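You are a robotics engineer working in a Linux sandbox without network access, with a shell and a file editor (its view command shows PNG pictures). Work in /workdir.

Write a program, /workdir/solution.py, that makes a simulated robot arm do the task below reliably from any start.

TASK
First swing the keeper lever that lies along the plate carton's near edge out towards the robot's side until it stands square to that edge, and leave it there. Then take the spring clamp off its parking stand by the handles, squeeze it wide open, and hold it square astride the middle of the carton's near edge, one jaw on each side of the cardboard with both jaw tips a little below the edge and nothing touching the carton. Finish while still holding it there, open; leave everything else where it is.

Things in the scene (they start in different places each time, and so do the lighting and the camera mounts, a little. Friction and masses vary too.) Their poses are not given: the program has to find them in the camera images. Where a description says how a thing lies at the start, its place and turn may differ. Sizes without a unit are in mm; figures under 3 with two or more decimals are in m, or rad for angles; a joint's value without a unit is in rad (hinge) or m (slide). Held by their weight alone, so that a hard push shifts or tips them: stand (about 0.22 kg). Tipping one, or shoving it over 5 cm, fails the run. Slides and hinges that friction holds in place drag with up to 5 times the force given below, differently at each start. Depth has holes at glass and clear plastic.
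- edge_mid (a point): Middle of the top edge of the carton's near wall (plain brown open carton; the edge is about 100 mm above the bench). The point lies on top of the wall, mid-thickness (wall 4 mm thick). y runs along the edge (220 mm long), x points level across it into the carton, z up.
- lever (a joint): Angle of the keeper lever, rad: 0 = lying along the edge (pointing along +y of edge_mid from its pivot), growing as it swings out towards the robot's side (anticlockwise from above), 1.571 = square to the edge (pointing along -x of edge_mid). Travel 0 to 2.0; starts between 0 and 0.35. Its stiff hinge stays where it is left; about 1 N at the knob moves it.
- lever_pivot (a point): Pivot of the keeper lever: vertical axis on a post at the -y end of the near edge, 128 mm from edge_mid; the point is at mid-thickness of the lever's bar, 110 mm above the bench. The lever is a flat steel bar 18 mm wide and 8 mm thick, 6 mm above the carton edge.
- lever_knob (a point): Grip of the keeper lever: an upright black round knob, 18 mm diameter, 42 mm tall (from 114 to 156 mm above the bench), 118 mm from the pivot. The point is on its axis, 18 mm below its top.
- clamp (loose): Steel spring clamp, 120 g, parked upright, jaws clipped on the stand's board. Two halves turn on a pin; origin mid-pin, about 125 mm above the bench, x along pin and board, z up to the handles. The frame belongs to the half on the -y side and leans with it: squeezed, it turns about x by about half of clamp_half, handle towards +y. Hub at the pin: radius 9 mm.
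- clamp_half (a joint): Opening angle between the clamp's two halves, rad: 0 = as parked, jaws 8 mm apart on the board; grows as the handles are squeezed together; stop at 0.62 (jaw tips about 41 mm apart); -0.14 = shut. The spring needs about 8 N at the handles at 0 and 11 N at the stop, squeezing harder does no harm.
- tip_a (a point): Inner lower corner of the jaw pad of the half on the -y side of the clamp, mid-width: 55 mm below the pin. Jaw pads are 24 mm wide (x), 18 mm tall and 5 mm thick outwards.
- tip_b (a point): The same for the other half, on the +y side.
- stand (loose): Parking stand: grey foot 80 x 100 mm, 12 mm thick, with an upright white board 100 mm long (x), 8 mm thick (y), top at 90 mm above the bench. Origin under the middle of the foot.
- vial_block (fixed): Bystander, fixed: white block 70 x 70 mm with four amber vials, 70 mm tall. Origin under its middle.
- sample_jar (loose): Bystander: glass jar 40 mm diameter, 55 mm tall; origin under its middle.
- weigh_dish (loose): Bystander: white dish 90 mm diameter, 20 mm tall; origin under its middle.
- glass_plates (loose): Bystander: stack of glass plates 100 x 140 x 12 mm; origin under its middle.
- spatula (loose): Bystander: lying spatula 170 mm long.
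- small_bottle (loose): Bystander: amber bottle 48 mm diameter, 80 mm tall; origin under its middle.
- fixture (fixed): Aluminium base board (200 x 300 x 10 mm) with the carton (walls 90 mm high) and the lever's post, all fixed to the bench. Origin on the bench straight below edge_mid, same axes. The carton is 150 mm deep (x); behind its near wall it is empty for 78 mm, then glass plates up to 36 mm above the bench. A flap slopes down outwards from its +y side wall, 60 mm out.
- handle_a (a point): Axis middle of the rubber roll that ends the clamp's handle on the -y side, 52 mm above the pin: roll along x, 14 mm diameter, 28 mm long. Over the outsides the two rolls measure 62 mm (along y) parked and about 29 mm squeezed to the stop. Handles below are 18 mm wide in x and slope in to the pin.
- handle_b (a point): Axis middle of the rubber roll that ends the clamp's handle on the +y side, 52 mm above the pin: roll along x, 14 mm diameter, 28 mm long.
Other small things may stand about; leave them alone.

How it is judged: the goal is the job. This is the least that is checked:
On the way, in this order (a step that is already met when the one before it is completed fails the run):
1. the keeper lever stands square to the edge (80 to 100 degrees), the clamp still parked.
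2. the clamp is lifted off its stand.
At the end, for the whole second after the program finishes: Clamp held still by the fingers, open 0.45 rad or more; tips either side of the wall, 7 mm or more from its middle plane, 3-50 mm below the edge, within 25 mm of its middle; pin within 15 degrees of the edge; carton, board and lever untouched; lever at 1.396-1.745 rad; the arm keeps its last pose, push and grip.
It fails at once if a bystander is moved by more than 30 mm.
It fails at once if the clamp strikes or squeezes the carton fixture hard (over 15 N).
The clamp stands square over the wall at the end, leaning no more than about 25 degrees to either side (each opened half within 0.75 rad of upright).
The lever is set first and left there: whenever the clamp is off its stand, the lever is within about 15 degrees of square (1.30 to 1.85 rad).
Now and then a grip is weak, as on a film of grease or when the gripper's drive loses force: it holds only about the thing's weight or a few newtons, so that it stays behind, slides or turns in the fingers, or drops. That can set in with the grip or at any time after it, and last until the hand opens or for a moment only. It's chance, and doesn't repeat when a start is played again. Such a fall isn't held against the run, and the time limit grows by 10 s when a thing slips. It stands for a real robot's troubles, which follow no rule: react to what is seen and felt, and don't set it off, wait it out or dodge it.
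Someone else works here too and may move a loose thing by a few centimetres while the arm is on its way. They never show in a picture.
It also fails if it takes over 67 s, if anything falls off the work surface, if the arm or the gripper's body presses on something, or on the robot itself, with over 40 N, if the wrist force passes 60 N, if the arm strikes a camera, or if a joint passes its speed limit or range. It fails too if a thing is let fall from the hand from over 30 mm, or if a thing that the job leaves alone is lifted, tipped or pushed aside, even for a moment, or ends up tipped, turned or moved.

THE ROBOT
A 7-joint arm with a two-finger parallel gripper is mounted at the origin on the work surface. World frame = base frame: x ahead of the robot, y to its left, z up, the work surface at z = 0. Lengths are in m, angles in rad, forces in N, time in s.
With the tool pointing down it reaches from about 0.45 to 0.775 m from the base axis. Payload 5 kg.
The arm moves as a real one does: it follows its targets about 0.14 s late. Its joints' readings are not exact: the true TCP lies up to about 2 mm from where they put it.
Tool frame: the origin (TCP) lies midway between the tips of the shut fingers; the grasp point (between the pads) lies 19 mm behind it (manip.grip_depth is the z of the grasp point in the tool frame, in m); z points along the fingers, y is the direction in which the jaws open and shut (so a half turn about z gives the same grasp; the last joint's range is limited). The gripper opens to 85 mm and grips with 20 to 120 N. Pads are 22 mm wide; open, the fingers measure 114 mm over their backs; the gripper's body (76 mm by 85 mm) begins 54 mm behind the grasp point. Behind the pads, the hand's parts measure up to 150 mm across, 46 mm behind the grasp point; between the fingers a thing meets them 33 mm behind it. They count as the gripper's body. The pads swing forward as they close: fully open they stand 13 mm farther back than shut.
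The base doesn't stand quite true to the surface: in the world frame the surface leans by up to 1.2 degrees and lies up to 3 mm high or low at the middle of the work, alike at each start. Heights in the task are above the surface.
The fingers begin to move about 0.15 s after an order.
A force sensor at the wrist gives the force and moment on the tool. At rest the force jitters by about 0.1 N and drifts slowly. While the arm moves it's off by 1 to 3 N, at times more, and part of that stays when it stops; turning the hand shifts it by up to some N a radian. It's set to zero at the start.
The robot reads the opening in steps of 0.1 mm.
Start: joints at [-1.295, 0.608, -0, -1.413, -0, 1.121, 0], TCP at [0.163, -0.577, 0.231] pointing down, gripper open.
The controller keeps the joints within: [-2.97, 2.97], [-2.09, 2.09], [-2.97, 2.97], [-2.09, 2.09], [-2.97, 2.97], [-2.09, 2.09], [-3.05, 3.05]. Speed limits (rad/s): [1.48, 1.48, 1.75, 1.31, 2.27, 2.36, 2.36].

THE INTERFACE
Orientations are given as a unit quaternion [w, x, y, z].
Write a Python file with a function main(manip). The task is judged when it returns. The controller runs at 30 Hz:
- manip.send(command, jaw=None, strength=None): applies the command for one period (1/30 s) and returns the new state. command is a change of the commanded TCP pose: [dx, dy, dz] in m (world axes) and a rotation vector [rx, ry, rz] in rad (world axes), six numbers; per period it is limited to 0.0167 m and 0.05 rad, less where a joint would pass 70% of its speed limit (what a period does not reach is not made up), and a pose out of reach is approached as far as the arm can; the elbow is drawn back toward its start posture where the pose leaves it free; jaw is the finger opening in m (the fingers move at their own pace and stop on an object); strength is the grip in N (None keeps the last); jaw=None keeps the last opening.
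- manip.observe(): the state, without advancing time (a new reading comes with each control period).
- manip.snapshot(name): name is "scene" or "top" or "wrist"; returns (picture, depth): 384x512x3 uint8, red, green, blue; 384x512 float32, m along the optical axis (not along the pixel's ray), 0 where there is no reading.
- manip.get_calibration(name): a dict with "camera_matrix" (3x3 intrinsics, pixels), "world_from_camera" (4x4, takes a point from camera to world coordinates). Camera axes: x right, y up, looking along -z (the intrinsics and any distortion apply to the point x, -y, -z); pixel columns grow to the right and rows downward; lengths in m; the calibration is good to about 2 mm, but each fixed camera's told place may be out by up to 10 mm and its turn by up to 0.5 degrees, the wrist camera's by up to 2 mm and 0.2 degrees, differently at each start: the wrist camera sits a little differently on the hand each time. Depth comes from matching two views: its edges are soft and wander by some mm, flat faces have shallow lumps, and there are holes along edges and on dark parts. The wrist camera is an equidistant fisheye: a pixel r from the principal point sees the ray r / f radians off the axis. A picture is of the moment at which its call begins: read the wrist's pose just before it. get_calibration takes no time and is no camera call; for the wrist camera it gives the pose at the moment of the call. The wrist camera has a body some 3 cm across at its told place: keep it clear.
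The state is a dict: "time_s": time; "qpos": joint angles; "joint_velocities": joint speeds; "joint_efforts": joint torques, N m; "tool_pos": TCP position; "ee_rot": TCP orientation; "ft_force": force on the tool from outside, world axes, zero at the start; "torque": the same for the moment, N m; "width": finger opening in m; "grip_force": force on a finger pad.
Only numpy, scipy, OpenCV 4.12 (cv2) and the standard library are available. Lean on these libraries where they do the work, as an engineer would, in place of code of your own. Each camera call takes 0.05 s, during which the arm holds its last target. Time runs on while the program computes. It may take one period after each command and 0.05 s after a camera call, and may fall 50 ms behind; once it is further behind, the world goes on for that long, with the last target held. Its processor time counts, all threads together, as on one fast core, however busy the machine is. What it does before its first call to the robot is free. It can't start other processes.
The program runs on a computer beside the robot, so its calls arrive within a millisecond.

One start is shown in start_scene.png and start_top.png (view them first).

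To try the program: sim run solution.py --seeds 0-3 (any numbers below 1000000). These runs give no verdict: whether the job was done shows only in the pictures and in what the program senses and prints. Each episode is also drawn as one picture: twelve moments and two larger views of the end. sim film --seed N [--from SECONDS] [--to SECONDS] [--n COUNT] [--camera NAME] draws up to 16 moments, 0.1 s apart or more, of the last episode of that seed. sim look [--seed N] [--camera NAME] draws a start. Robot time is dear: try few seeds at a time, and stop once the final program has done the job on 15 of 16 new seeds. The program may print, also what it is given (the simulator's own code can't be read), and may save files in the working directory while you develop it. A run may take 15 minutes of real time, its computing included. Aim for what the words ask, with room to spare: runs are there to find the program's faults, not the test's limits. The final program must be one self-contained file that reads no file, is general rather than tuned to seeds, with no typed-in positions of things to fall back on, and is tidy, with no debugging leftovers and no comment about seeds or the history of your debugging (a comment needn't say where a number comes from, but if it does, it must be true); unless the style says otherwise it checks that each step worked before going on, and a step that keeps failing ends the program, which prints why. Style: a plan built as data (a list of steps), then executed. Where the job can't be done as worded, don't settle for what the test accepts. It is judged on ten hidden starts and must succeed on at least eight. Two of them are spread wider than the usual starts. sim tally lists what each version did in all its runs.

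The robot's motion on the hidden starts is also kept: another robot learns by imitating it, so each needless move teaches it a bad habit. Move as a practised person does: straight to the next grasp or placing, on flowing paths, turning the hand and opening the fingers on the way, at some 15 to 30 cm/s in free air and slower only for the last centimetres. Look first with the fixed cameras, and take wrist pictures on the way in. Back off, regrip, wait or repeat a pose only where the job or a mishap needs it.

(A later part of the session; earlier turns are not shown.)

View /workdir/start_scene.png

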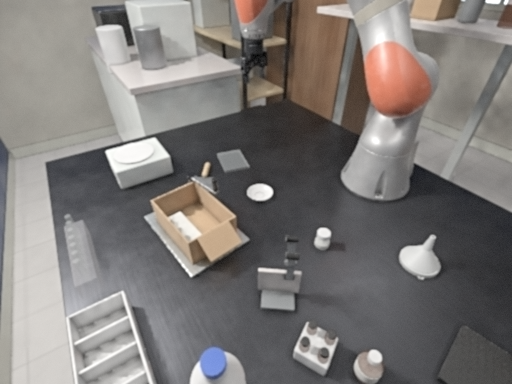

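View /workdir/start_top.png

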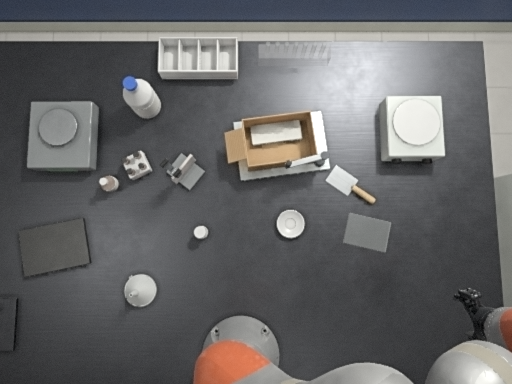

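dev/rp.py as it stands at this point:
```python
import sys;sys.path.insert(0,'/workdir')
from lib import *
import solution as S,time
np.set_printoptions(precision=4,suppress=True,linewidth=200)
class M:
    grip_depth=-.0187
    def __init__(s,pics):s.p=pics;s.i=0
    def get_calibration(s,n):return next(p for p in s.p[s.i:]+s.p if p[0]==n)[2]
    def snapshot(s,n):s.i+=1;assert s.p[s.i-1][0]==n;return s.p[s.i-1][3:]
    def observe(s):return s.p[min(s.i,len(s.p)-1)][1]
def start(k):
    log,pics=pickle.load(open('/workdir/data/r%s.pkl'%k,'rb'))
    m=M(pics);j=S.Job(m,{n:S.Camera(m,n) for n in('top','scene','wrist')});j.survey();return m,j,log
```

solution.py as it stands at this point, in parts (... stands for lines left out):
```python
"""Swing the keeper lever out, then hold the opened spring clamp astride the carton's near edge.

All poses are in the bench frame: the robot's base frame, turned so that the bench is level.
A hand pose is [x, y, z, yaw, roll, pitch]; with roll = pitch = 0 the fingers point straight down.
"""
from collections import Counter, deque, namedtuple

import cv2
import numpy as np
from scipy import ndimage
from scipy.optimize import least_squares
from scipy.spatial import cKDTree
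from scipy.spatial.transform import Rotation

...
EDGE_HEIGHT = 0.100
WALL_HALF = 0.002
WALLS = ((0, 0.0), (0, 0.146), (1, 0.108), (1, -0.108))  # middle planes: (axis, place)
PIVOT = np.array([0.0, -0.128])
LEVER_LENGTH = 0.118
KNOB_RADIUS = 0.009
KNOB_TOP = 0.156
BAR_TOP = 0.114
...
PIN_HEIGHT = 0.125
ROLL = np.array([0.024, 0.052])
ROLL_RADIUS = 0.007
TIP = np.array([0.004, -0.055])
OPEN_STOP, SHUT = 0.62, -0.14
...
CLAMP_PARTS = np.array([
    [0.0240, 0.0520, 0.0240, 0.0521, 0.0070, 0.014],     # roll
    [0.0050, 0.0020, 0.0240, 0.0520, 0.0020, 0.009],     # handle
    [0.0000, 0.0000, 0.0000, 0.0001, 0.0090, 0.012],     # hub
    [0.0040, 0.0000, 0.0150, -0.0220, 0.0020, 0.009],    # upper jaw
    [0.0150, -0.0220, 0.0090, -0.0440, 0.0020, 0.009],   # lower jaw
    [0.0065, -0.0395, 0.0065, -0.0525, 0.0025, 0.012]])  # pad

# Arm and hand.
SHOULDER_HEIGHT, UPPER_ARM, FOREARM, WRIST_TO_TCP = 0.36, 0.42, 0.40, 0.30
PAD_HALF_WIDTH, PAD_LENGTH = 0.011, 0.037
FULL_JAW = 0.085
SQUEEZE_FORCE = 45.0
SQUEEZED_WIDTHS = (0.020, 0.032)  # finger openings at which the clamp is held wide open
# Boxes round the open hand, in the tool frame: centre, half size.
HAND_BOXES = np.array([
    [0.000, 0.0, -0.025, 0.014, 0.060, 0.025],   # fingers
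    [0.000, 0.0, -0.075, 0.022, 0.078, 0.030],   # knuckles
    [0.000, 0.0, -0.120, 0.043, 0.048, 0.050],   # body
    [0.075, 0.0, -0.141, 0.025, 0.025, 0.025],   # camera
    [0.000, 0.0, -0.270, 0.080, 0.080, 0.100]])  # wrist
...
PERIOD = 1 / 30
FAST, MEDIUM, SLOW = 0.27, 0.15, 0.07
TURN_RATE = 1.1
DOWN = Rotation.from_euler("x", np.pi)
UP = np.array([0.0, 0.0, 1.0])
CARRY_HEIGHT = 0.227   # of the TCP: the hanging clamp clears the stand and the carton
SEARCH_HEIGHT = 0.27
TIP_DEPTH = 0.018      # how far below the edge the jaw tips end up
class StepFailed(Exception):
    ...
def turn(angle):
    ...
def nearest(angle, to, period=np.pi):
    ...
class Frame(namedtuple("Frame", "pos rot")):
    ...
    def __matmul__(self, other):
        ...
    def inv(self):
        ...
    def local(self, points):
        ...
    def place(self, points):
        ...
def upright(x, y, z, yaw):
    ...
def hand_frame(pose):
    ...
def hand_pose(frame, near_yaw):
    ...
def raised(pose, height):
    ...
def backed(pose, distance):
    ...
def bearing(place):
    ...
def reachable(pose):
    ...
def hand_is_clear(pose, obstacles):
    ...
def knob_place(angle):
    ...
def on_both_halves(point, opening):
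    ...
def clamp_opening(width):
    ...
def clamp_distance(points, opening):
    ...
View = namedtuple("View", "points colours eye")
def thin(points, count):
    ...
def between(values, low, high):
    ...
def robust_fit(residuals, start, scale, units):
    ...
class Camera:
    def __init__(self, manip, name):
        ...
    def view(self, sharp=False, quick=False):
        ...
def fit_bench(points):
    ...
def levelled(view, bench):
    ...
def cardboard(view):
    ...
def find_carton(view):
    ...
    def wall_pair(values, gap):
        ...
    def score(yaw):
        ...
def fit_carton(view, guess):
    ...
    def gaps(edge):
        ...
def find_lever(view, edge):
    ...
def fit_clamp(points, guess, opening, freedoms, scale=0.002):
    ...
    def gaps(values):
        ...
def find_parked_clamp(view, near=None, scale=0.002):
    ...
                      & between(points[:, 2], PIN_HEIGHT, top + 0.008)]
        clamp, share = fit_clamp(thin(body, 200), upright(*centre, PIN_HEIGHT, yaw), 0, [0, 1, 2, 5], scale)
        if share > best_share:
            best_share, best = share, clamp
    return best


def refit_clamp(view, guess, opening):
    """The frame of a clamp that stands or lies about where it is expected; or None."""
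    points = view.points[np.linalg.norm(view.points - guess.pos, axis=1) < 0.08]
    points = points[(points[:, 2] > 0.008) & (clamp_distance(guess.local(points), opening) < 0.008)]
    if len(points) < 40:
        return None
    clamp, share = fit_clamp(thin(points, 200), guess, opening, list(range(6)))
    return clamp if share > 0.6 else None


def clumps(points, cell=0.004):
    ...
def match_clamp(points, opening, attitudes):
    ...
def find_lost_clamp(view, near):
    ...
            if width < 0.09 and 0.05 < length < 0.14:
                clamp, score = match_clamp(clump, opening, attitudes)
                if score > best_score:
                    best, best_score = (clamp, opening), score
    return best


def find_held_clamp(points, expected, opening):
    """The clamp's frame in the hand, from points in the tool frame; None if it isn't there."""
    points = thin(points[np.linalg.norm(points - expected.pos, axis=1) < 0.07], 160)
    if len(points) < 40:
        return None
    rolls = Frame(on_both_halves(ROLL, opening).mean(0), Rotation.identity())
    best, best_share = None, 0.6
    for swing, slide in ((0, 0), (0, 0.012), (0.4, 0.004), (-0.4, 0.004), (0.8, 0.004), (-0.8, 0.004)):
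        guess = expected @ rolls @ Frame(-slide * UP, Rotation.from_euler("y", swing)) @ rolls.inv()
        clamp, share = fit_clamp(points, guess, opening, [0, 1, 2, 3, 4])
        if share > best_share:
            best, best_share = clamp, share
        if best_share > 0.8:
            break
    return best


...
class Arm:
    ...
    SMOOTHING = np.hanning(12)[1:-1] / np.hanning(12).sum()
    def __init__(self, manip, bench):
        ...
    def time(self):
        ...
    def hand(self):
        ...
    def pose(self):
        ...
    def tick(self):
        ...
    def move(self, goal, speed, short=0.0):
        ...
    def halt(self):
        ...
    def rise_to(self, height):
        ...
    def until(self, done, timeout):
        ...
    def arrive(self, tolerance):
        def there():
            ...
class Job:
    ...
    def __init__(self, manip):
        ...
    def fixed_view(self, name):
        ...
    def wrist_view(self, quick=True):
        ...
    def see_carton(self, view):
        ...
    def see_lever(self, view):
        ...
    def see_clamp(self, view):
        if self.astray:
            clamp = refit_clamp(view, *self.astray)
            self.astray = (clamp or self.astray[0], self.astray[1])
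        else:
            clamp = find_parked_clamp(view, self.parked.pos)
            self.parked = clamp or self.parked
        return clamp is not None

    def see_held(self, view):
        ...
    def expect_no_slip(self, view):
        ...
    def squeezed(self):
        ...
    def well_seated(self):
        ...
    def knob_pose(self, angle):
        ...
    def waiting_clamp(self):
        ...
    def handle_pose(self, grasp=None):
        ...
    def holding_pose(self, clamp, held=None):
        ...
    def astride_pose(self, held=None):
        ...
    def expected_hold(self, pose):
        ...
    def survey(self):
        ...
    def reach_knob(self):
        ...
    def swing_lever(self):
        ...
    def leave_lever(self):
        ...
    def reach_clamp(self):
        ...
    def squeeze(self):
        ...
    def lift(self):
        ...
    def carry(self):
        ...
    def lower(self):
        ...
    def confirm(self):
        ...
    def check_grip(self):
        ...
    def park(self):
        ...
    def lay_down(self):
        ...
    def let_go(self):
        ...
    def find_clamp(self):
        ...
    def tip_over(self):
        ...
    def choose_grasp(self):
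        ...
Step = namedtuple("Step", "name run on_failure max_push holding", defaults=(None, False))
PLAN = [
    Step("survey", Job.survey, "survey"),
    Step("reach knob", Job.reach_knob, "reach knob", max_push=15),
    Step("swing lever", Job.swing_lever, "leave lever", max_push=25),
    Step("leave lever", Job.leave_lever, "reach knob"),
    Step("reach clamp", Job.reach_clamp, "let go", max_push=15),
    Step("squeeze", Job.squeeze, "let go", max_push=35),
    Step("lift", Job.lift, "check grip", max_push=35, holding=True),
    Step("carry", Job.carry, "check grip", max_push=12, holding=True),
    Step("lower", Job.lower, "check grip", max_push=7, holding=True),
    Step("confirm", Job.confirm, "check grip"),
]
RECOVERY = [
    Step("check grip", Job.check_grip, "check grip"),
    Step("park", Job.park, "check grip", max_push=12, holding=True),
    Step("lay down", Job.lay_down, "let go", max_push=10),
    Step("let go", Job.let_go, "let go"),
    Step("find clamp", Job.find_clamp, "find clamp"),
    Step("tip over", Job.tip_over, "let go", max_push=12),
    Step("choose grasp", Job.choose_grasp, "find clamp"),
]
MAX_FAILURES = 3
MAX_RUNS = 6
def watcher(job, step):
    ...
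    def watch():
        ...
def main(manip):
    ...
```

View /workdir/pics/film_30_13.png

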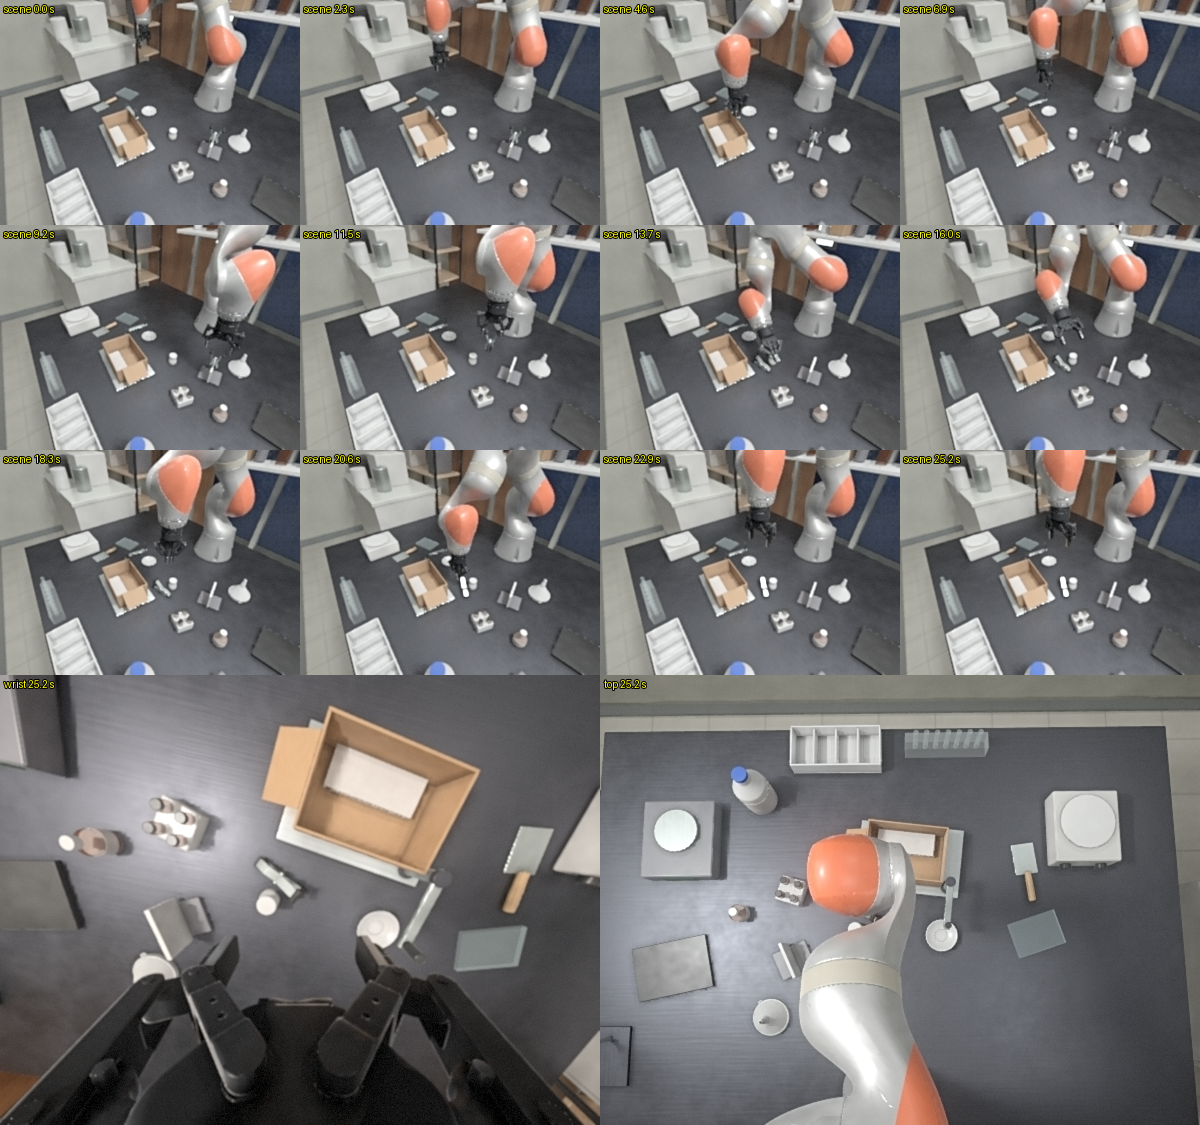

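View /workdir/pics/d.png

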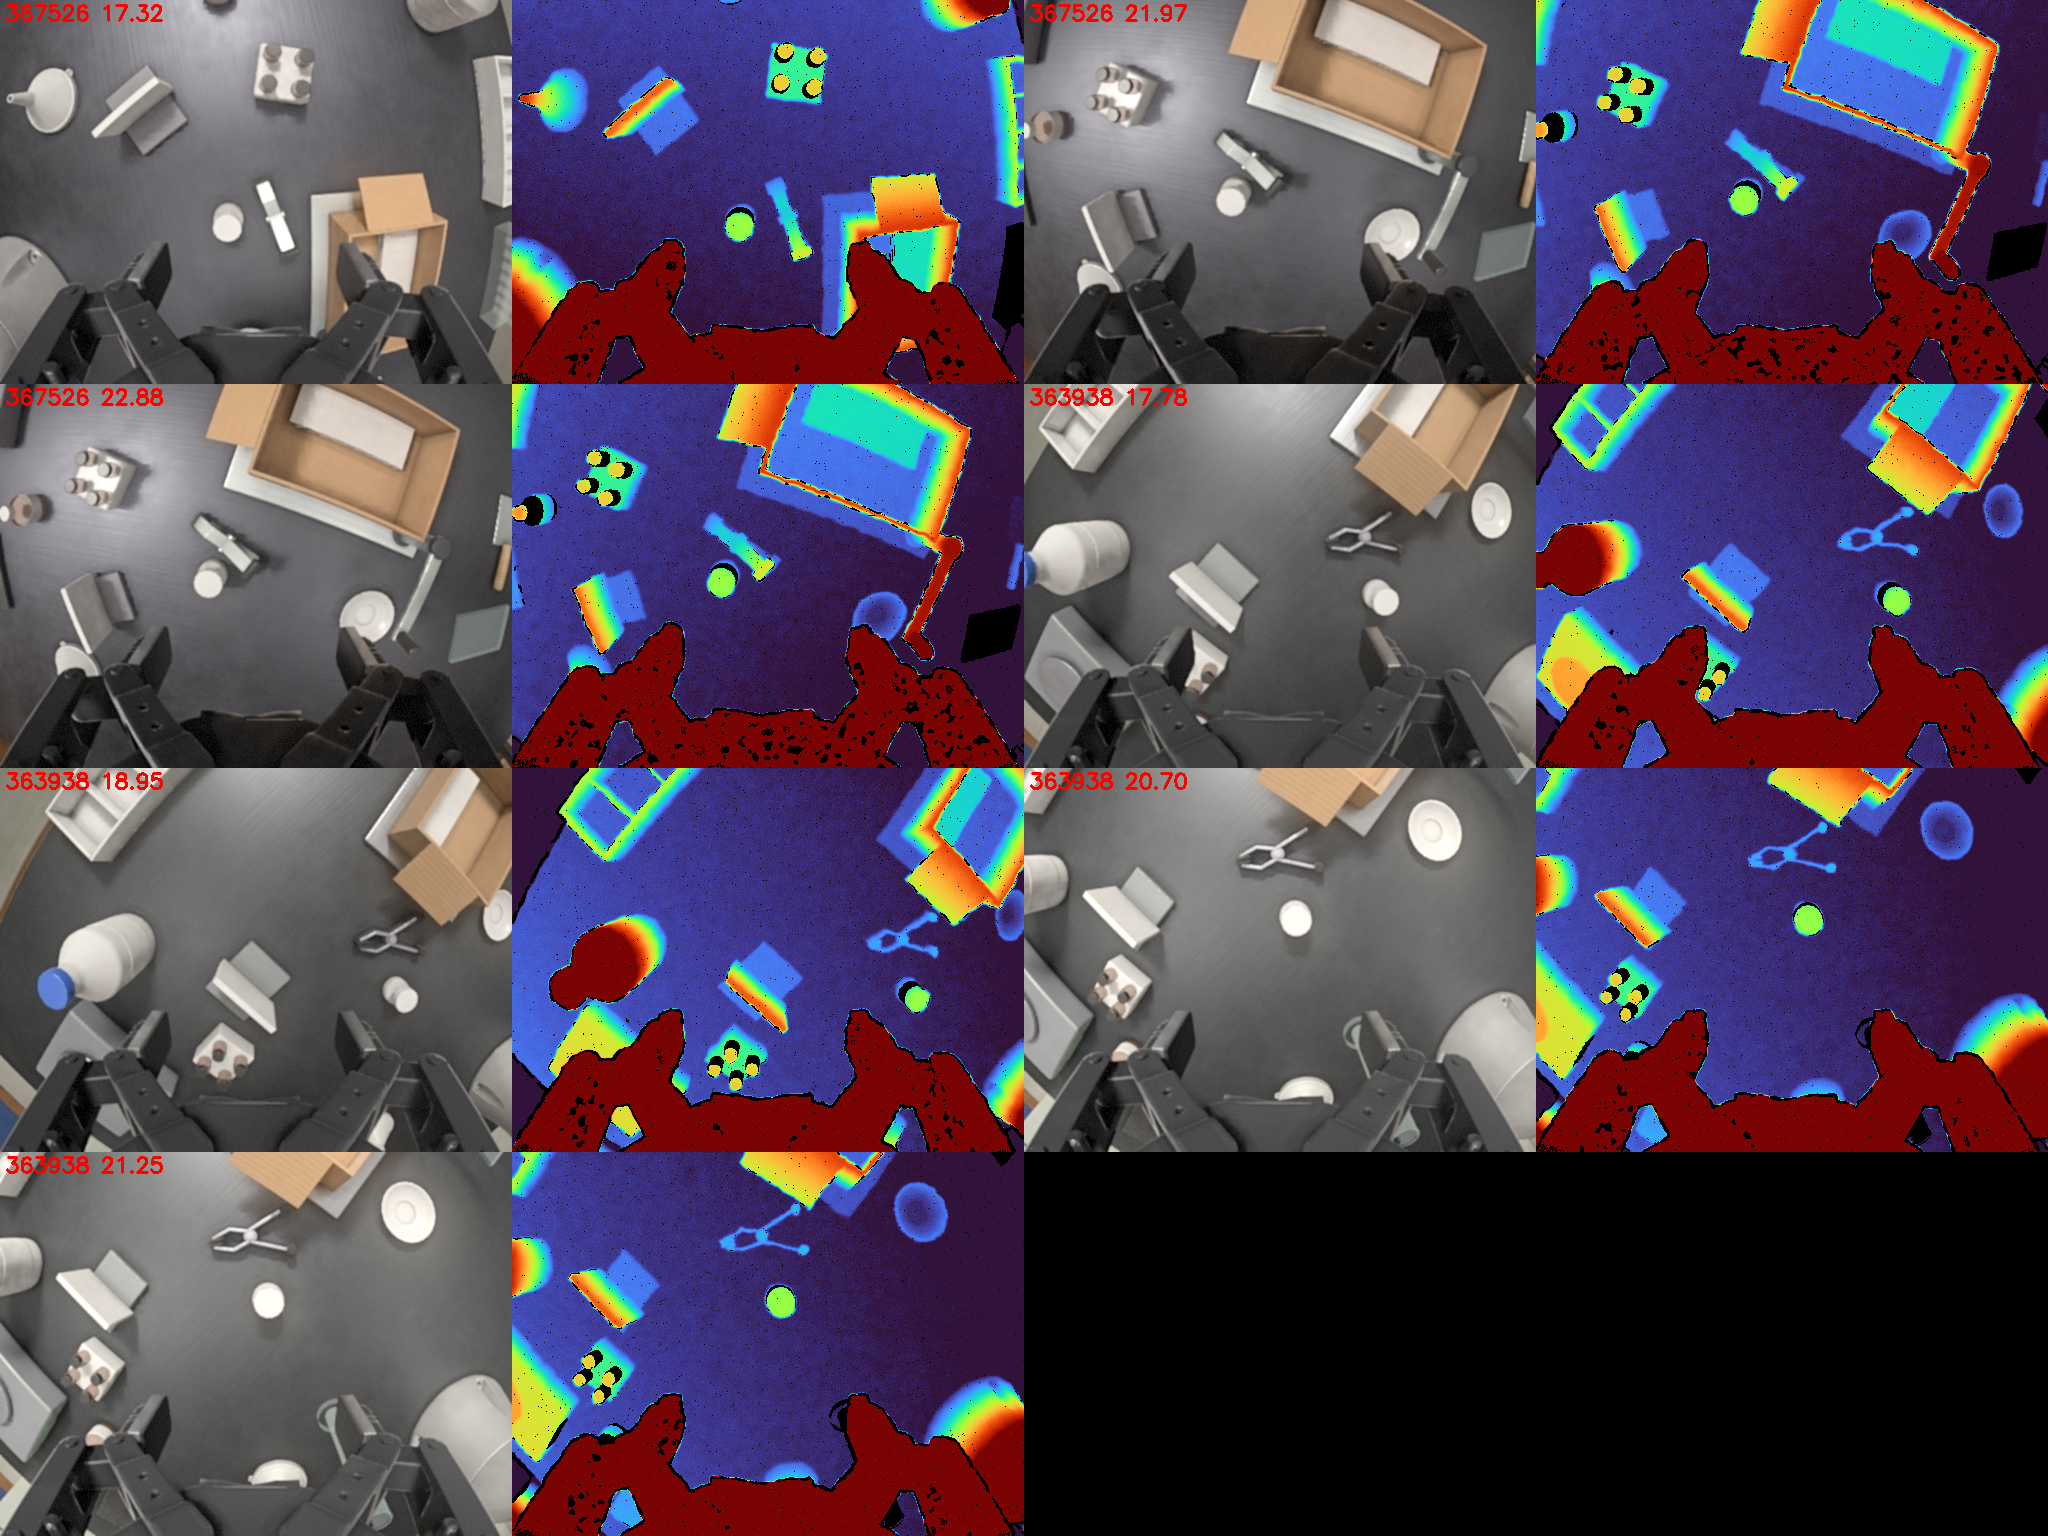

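```bash
cd /workdir; python3 - <<'E'
s=open('solution.py').read()
def rep(a,b):
    global s
    assert a in s,a
    s=s.replace(a,b)
def cut(a,b,new):
    global s
    i=s.index(a);j=s.index(b,i);s=s[:i]+new+s[j:]
cut("def refit_clamp","def find_held_clamp",'''@cache
def clamp_solid(opening):
    """A grid of points that fills the clamp."""
    grid = np.mgrid[-7:8, -19:20, -29:32].reshape(3, -1).T * 0.002
    return grid[clamp_distance(grid, opening) < 0.0003]


def refit_clamp(view, guess, opening):
    """Fit a clamp that stands or lies about where it is expected; gives its frame and a score, 0 to 1."""
    points = view.points[np.linalg.norm(view.points - guess.pos, axis=1) < 0.08]
    clamp = guess
    for scale in (0.004, 0.002):
        around = (points[:, 2] > max(0.008, clamp.pos[2] - 0.025)) & (clamp_distance(clamp.local(points), opening) < 0.01)
        if around.sum() < 40:
            return guess, 0.0
        clamp, share = fit_clamp(thin(points[around], 150), clamp, opening, list(range(6)), scale)
    # All of its upper surface must have been seen, too.
    solid = clamp.place(clamp_solid(opening))
    solid = solid[np.argsort(-solid[:, 2])]
    upper = solid[np.unique(np.round(solid[:, :2] / 0.004), axis=0, return_index=True)[1]]
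    return clamp, share * np.mean(cKDTree(points).query(upper)[0] < 0.005)


def footprint_matches(points, solid, centre, count):
    """The places and headings, [x, y, yaw], at which the plan of `solid` best stands out in `points`."""
    cell = 0.003

    def plan(places, cells):
        index = np.round(places / cell).astype(int) + cells
        grid = np.zeros((2 * cells + 1,) * 2, np.uint8)
        grid[tuple(index[between(index, -1, len(grid)).all(1)].T)] = 1
        return grid

    cells = 100
    occupied = cv2.morphologyEx(plan(points[:, :2] - centre, cells), cv2.MORPH_CLOSE, np.ones((2, 2)))
    yaws = np.radians(np.arange(0, 360, 8))
    responses = []
    for yaw in yaws:
        inside = plan(solid[:, :2] @ turn(yaw).T, 28)
        margin = cv2.dilate(inside, np.ones((7, 7))) - cv2.dilate(inside, np.ones((3, 3)))
        responses.append(cv2.filter2D(occupied, cv2.CV_32F, inside / inside.sum() - margin / margin.sum()))
    responses = np.array(responses)
    matches = []
    while len(matches) < count and responses.max() > 0.35:
        heading, row, column = np.unravel_index(responses.argmax(), responses.shape)
        matches.append(np.r_[centre + cell * (np.array([row, column]) - cells), yaws[heading]])
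        alike = np.cos(yaws - yaws[heading]) > 0
        responses[alike, max(row - 12, 0):row + 13, max(column - 12, 0):column + 13] = 0
    return matches


def find_lost_clamp(view, near):
    """Look for the clamp clipped on a board or fallen down; gives its frame and opening, or None."""
    best, best_score = None, 0.55
    for attitude, opening, low, high in POSTURES:
        points = view.points[between(view.points[:, 2], low, high)]
        solid = attitude.apply(clamp_solid(opening))
        solid = solid[solid[:, 2] > -0.025]
        for x, y, yaw in footprint_matches(points, solid, near[:2], 4):
            under = cKDTree(solid[:, :2] @ turn(yaw).T + (x, y)).query(points[:, :2], distance_upper_bound=0.003)[0]
            height = np.percentile(points[np.isfinite(under), 2], 97) - solid[:, 2].max()
            clamp, score = refit_clamp(view, upright(x, y, height, yaw) @ Frame(np.zeros(3), attitude), opening)
            if score > best_score:
                best, best_score = (clamp, opening), score
    return best


''')
rep("from collections import Counter, deque, namedtuple\n","from collections import Counter, deque, namedtuple\nfrom functools import cache\n")
rep('''# Arm and hand.''','''FLAT = Rotation.from_euler("y", -np.pi / 2)
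ON_HANDLE = Rotation.from_euler("x", np.pi / 2 - 0.23)
# How the clamp may be left after a slip: attitude, opening, band of heights in which it shows.
POSTURES = [
    (Rotation.identity(), 0.0, 0.104, 0.200),            # clipped on a board
    (Rotation.from_euler("y", 0.7), 0.0, 0.104, 0.200),  # the same, askew
    (FLAT, SHUT, 0.015, 0.045),
    (ON_HANDLE, SHUT, 0.016, 0.085)]

# Arm and hand.''')
rep('''            clamp = refit_clamp(view, *self.astray)
            self.astray = (clamp or self.astray[0], self.astray[1])
        else:
            clamp = find_parked_clamp(view, self.parked.pos)
            self.parked = clamp or self.parked
        return clamp is not None
''','''            clamp, score = refit_clamp(view, *self.astray)
            if score > 0.45:
                self.astray = clamp, self.astray[1]
            return score > 0.45
        clamp = find_parked_clamp(view, self.parked.pos)
        self.parked = clamp or self.parked
        return clamp is not None
''')
open('solution.py','w').write(s)
E
cd dev; cat > t4.py <<'E'
from rp import *
_r=S.refit_clamp
def r(v,g,o):
    c,s=_r(v,g,o)
    if s>.3:print('     ',round(s,2),c.pos.round(3),c.rot.apply([0,1,0]).round(2),c.rot.apply([0,0,1]).round(2))
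    return c,s
S.refit_clamp=r
for a in sys.argv[1:]:
  k,t0,t1=a.split(',');m,j,log=start(k)
  while m.i<len(m.p):
    t=m.observe()['time_s'];v=j.wrist_view(quick=False)
    if not float(t0)<t<float(t1):continue
    print(k,t);c=time.process_time();f=S.find_lost_clamp(v,j.arm.hand().pos);print('  ->',f and f[0].pos,round(time.process_time()-c,2))
E
python3 t4.py 367526,16,23 363938,16,21.5 363938,8,9.5
```

```text
Traceback (most recent call last):
  File "/workdir/dev/t4.py", line 9, in <module>
    k,t0,t1=a.split(',');m,j,log=start(k)
                                 ~~~~~^^^
  File "/workdir/dev/rp.py", line 13, in start
    m=M(pics);j=S.Job(m,{n:S.Camera(m,n) for n in('top','scene','wrist')});j.survey();return m,j,log
                ~~~~~^^^^^^^^^^^^^^^^^^^^^^^^^^^^^^^^^^^^^^^^^^^^^^^^^^^^^
TypeError: Job.__init__() takes 2 positional arguments but 3 were given
```

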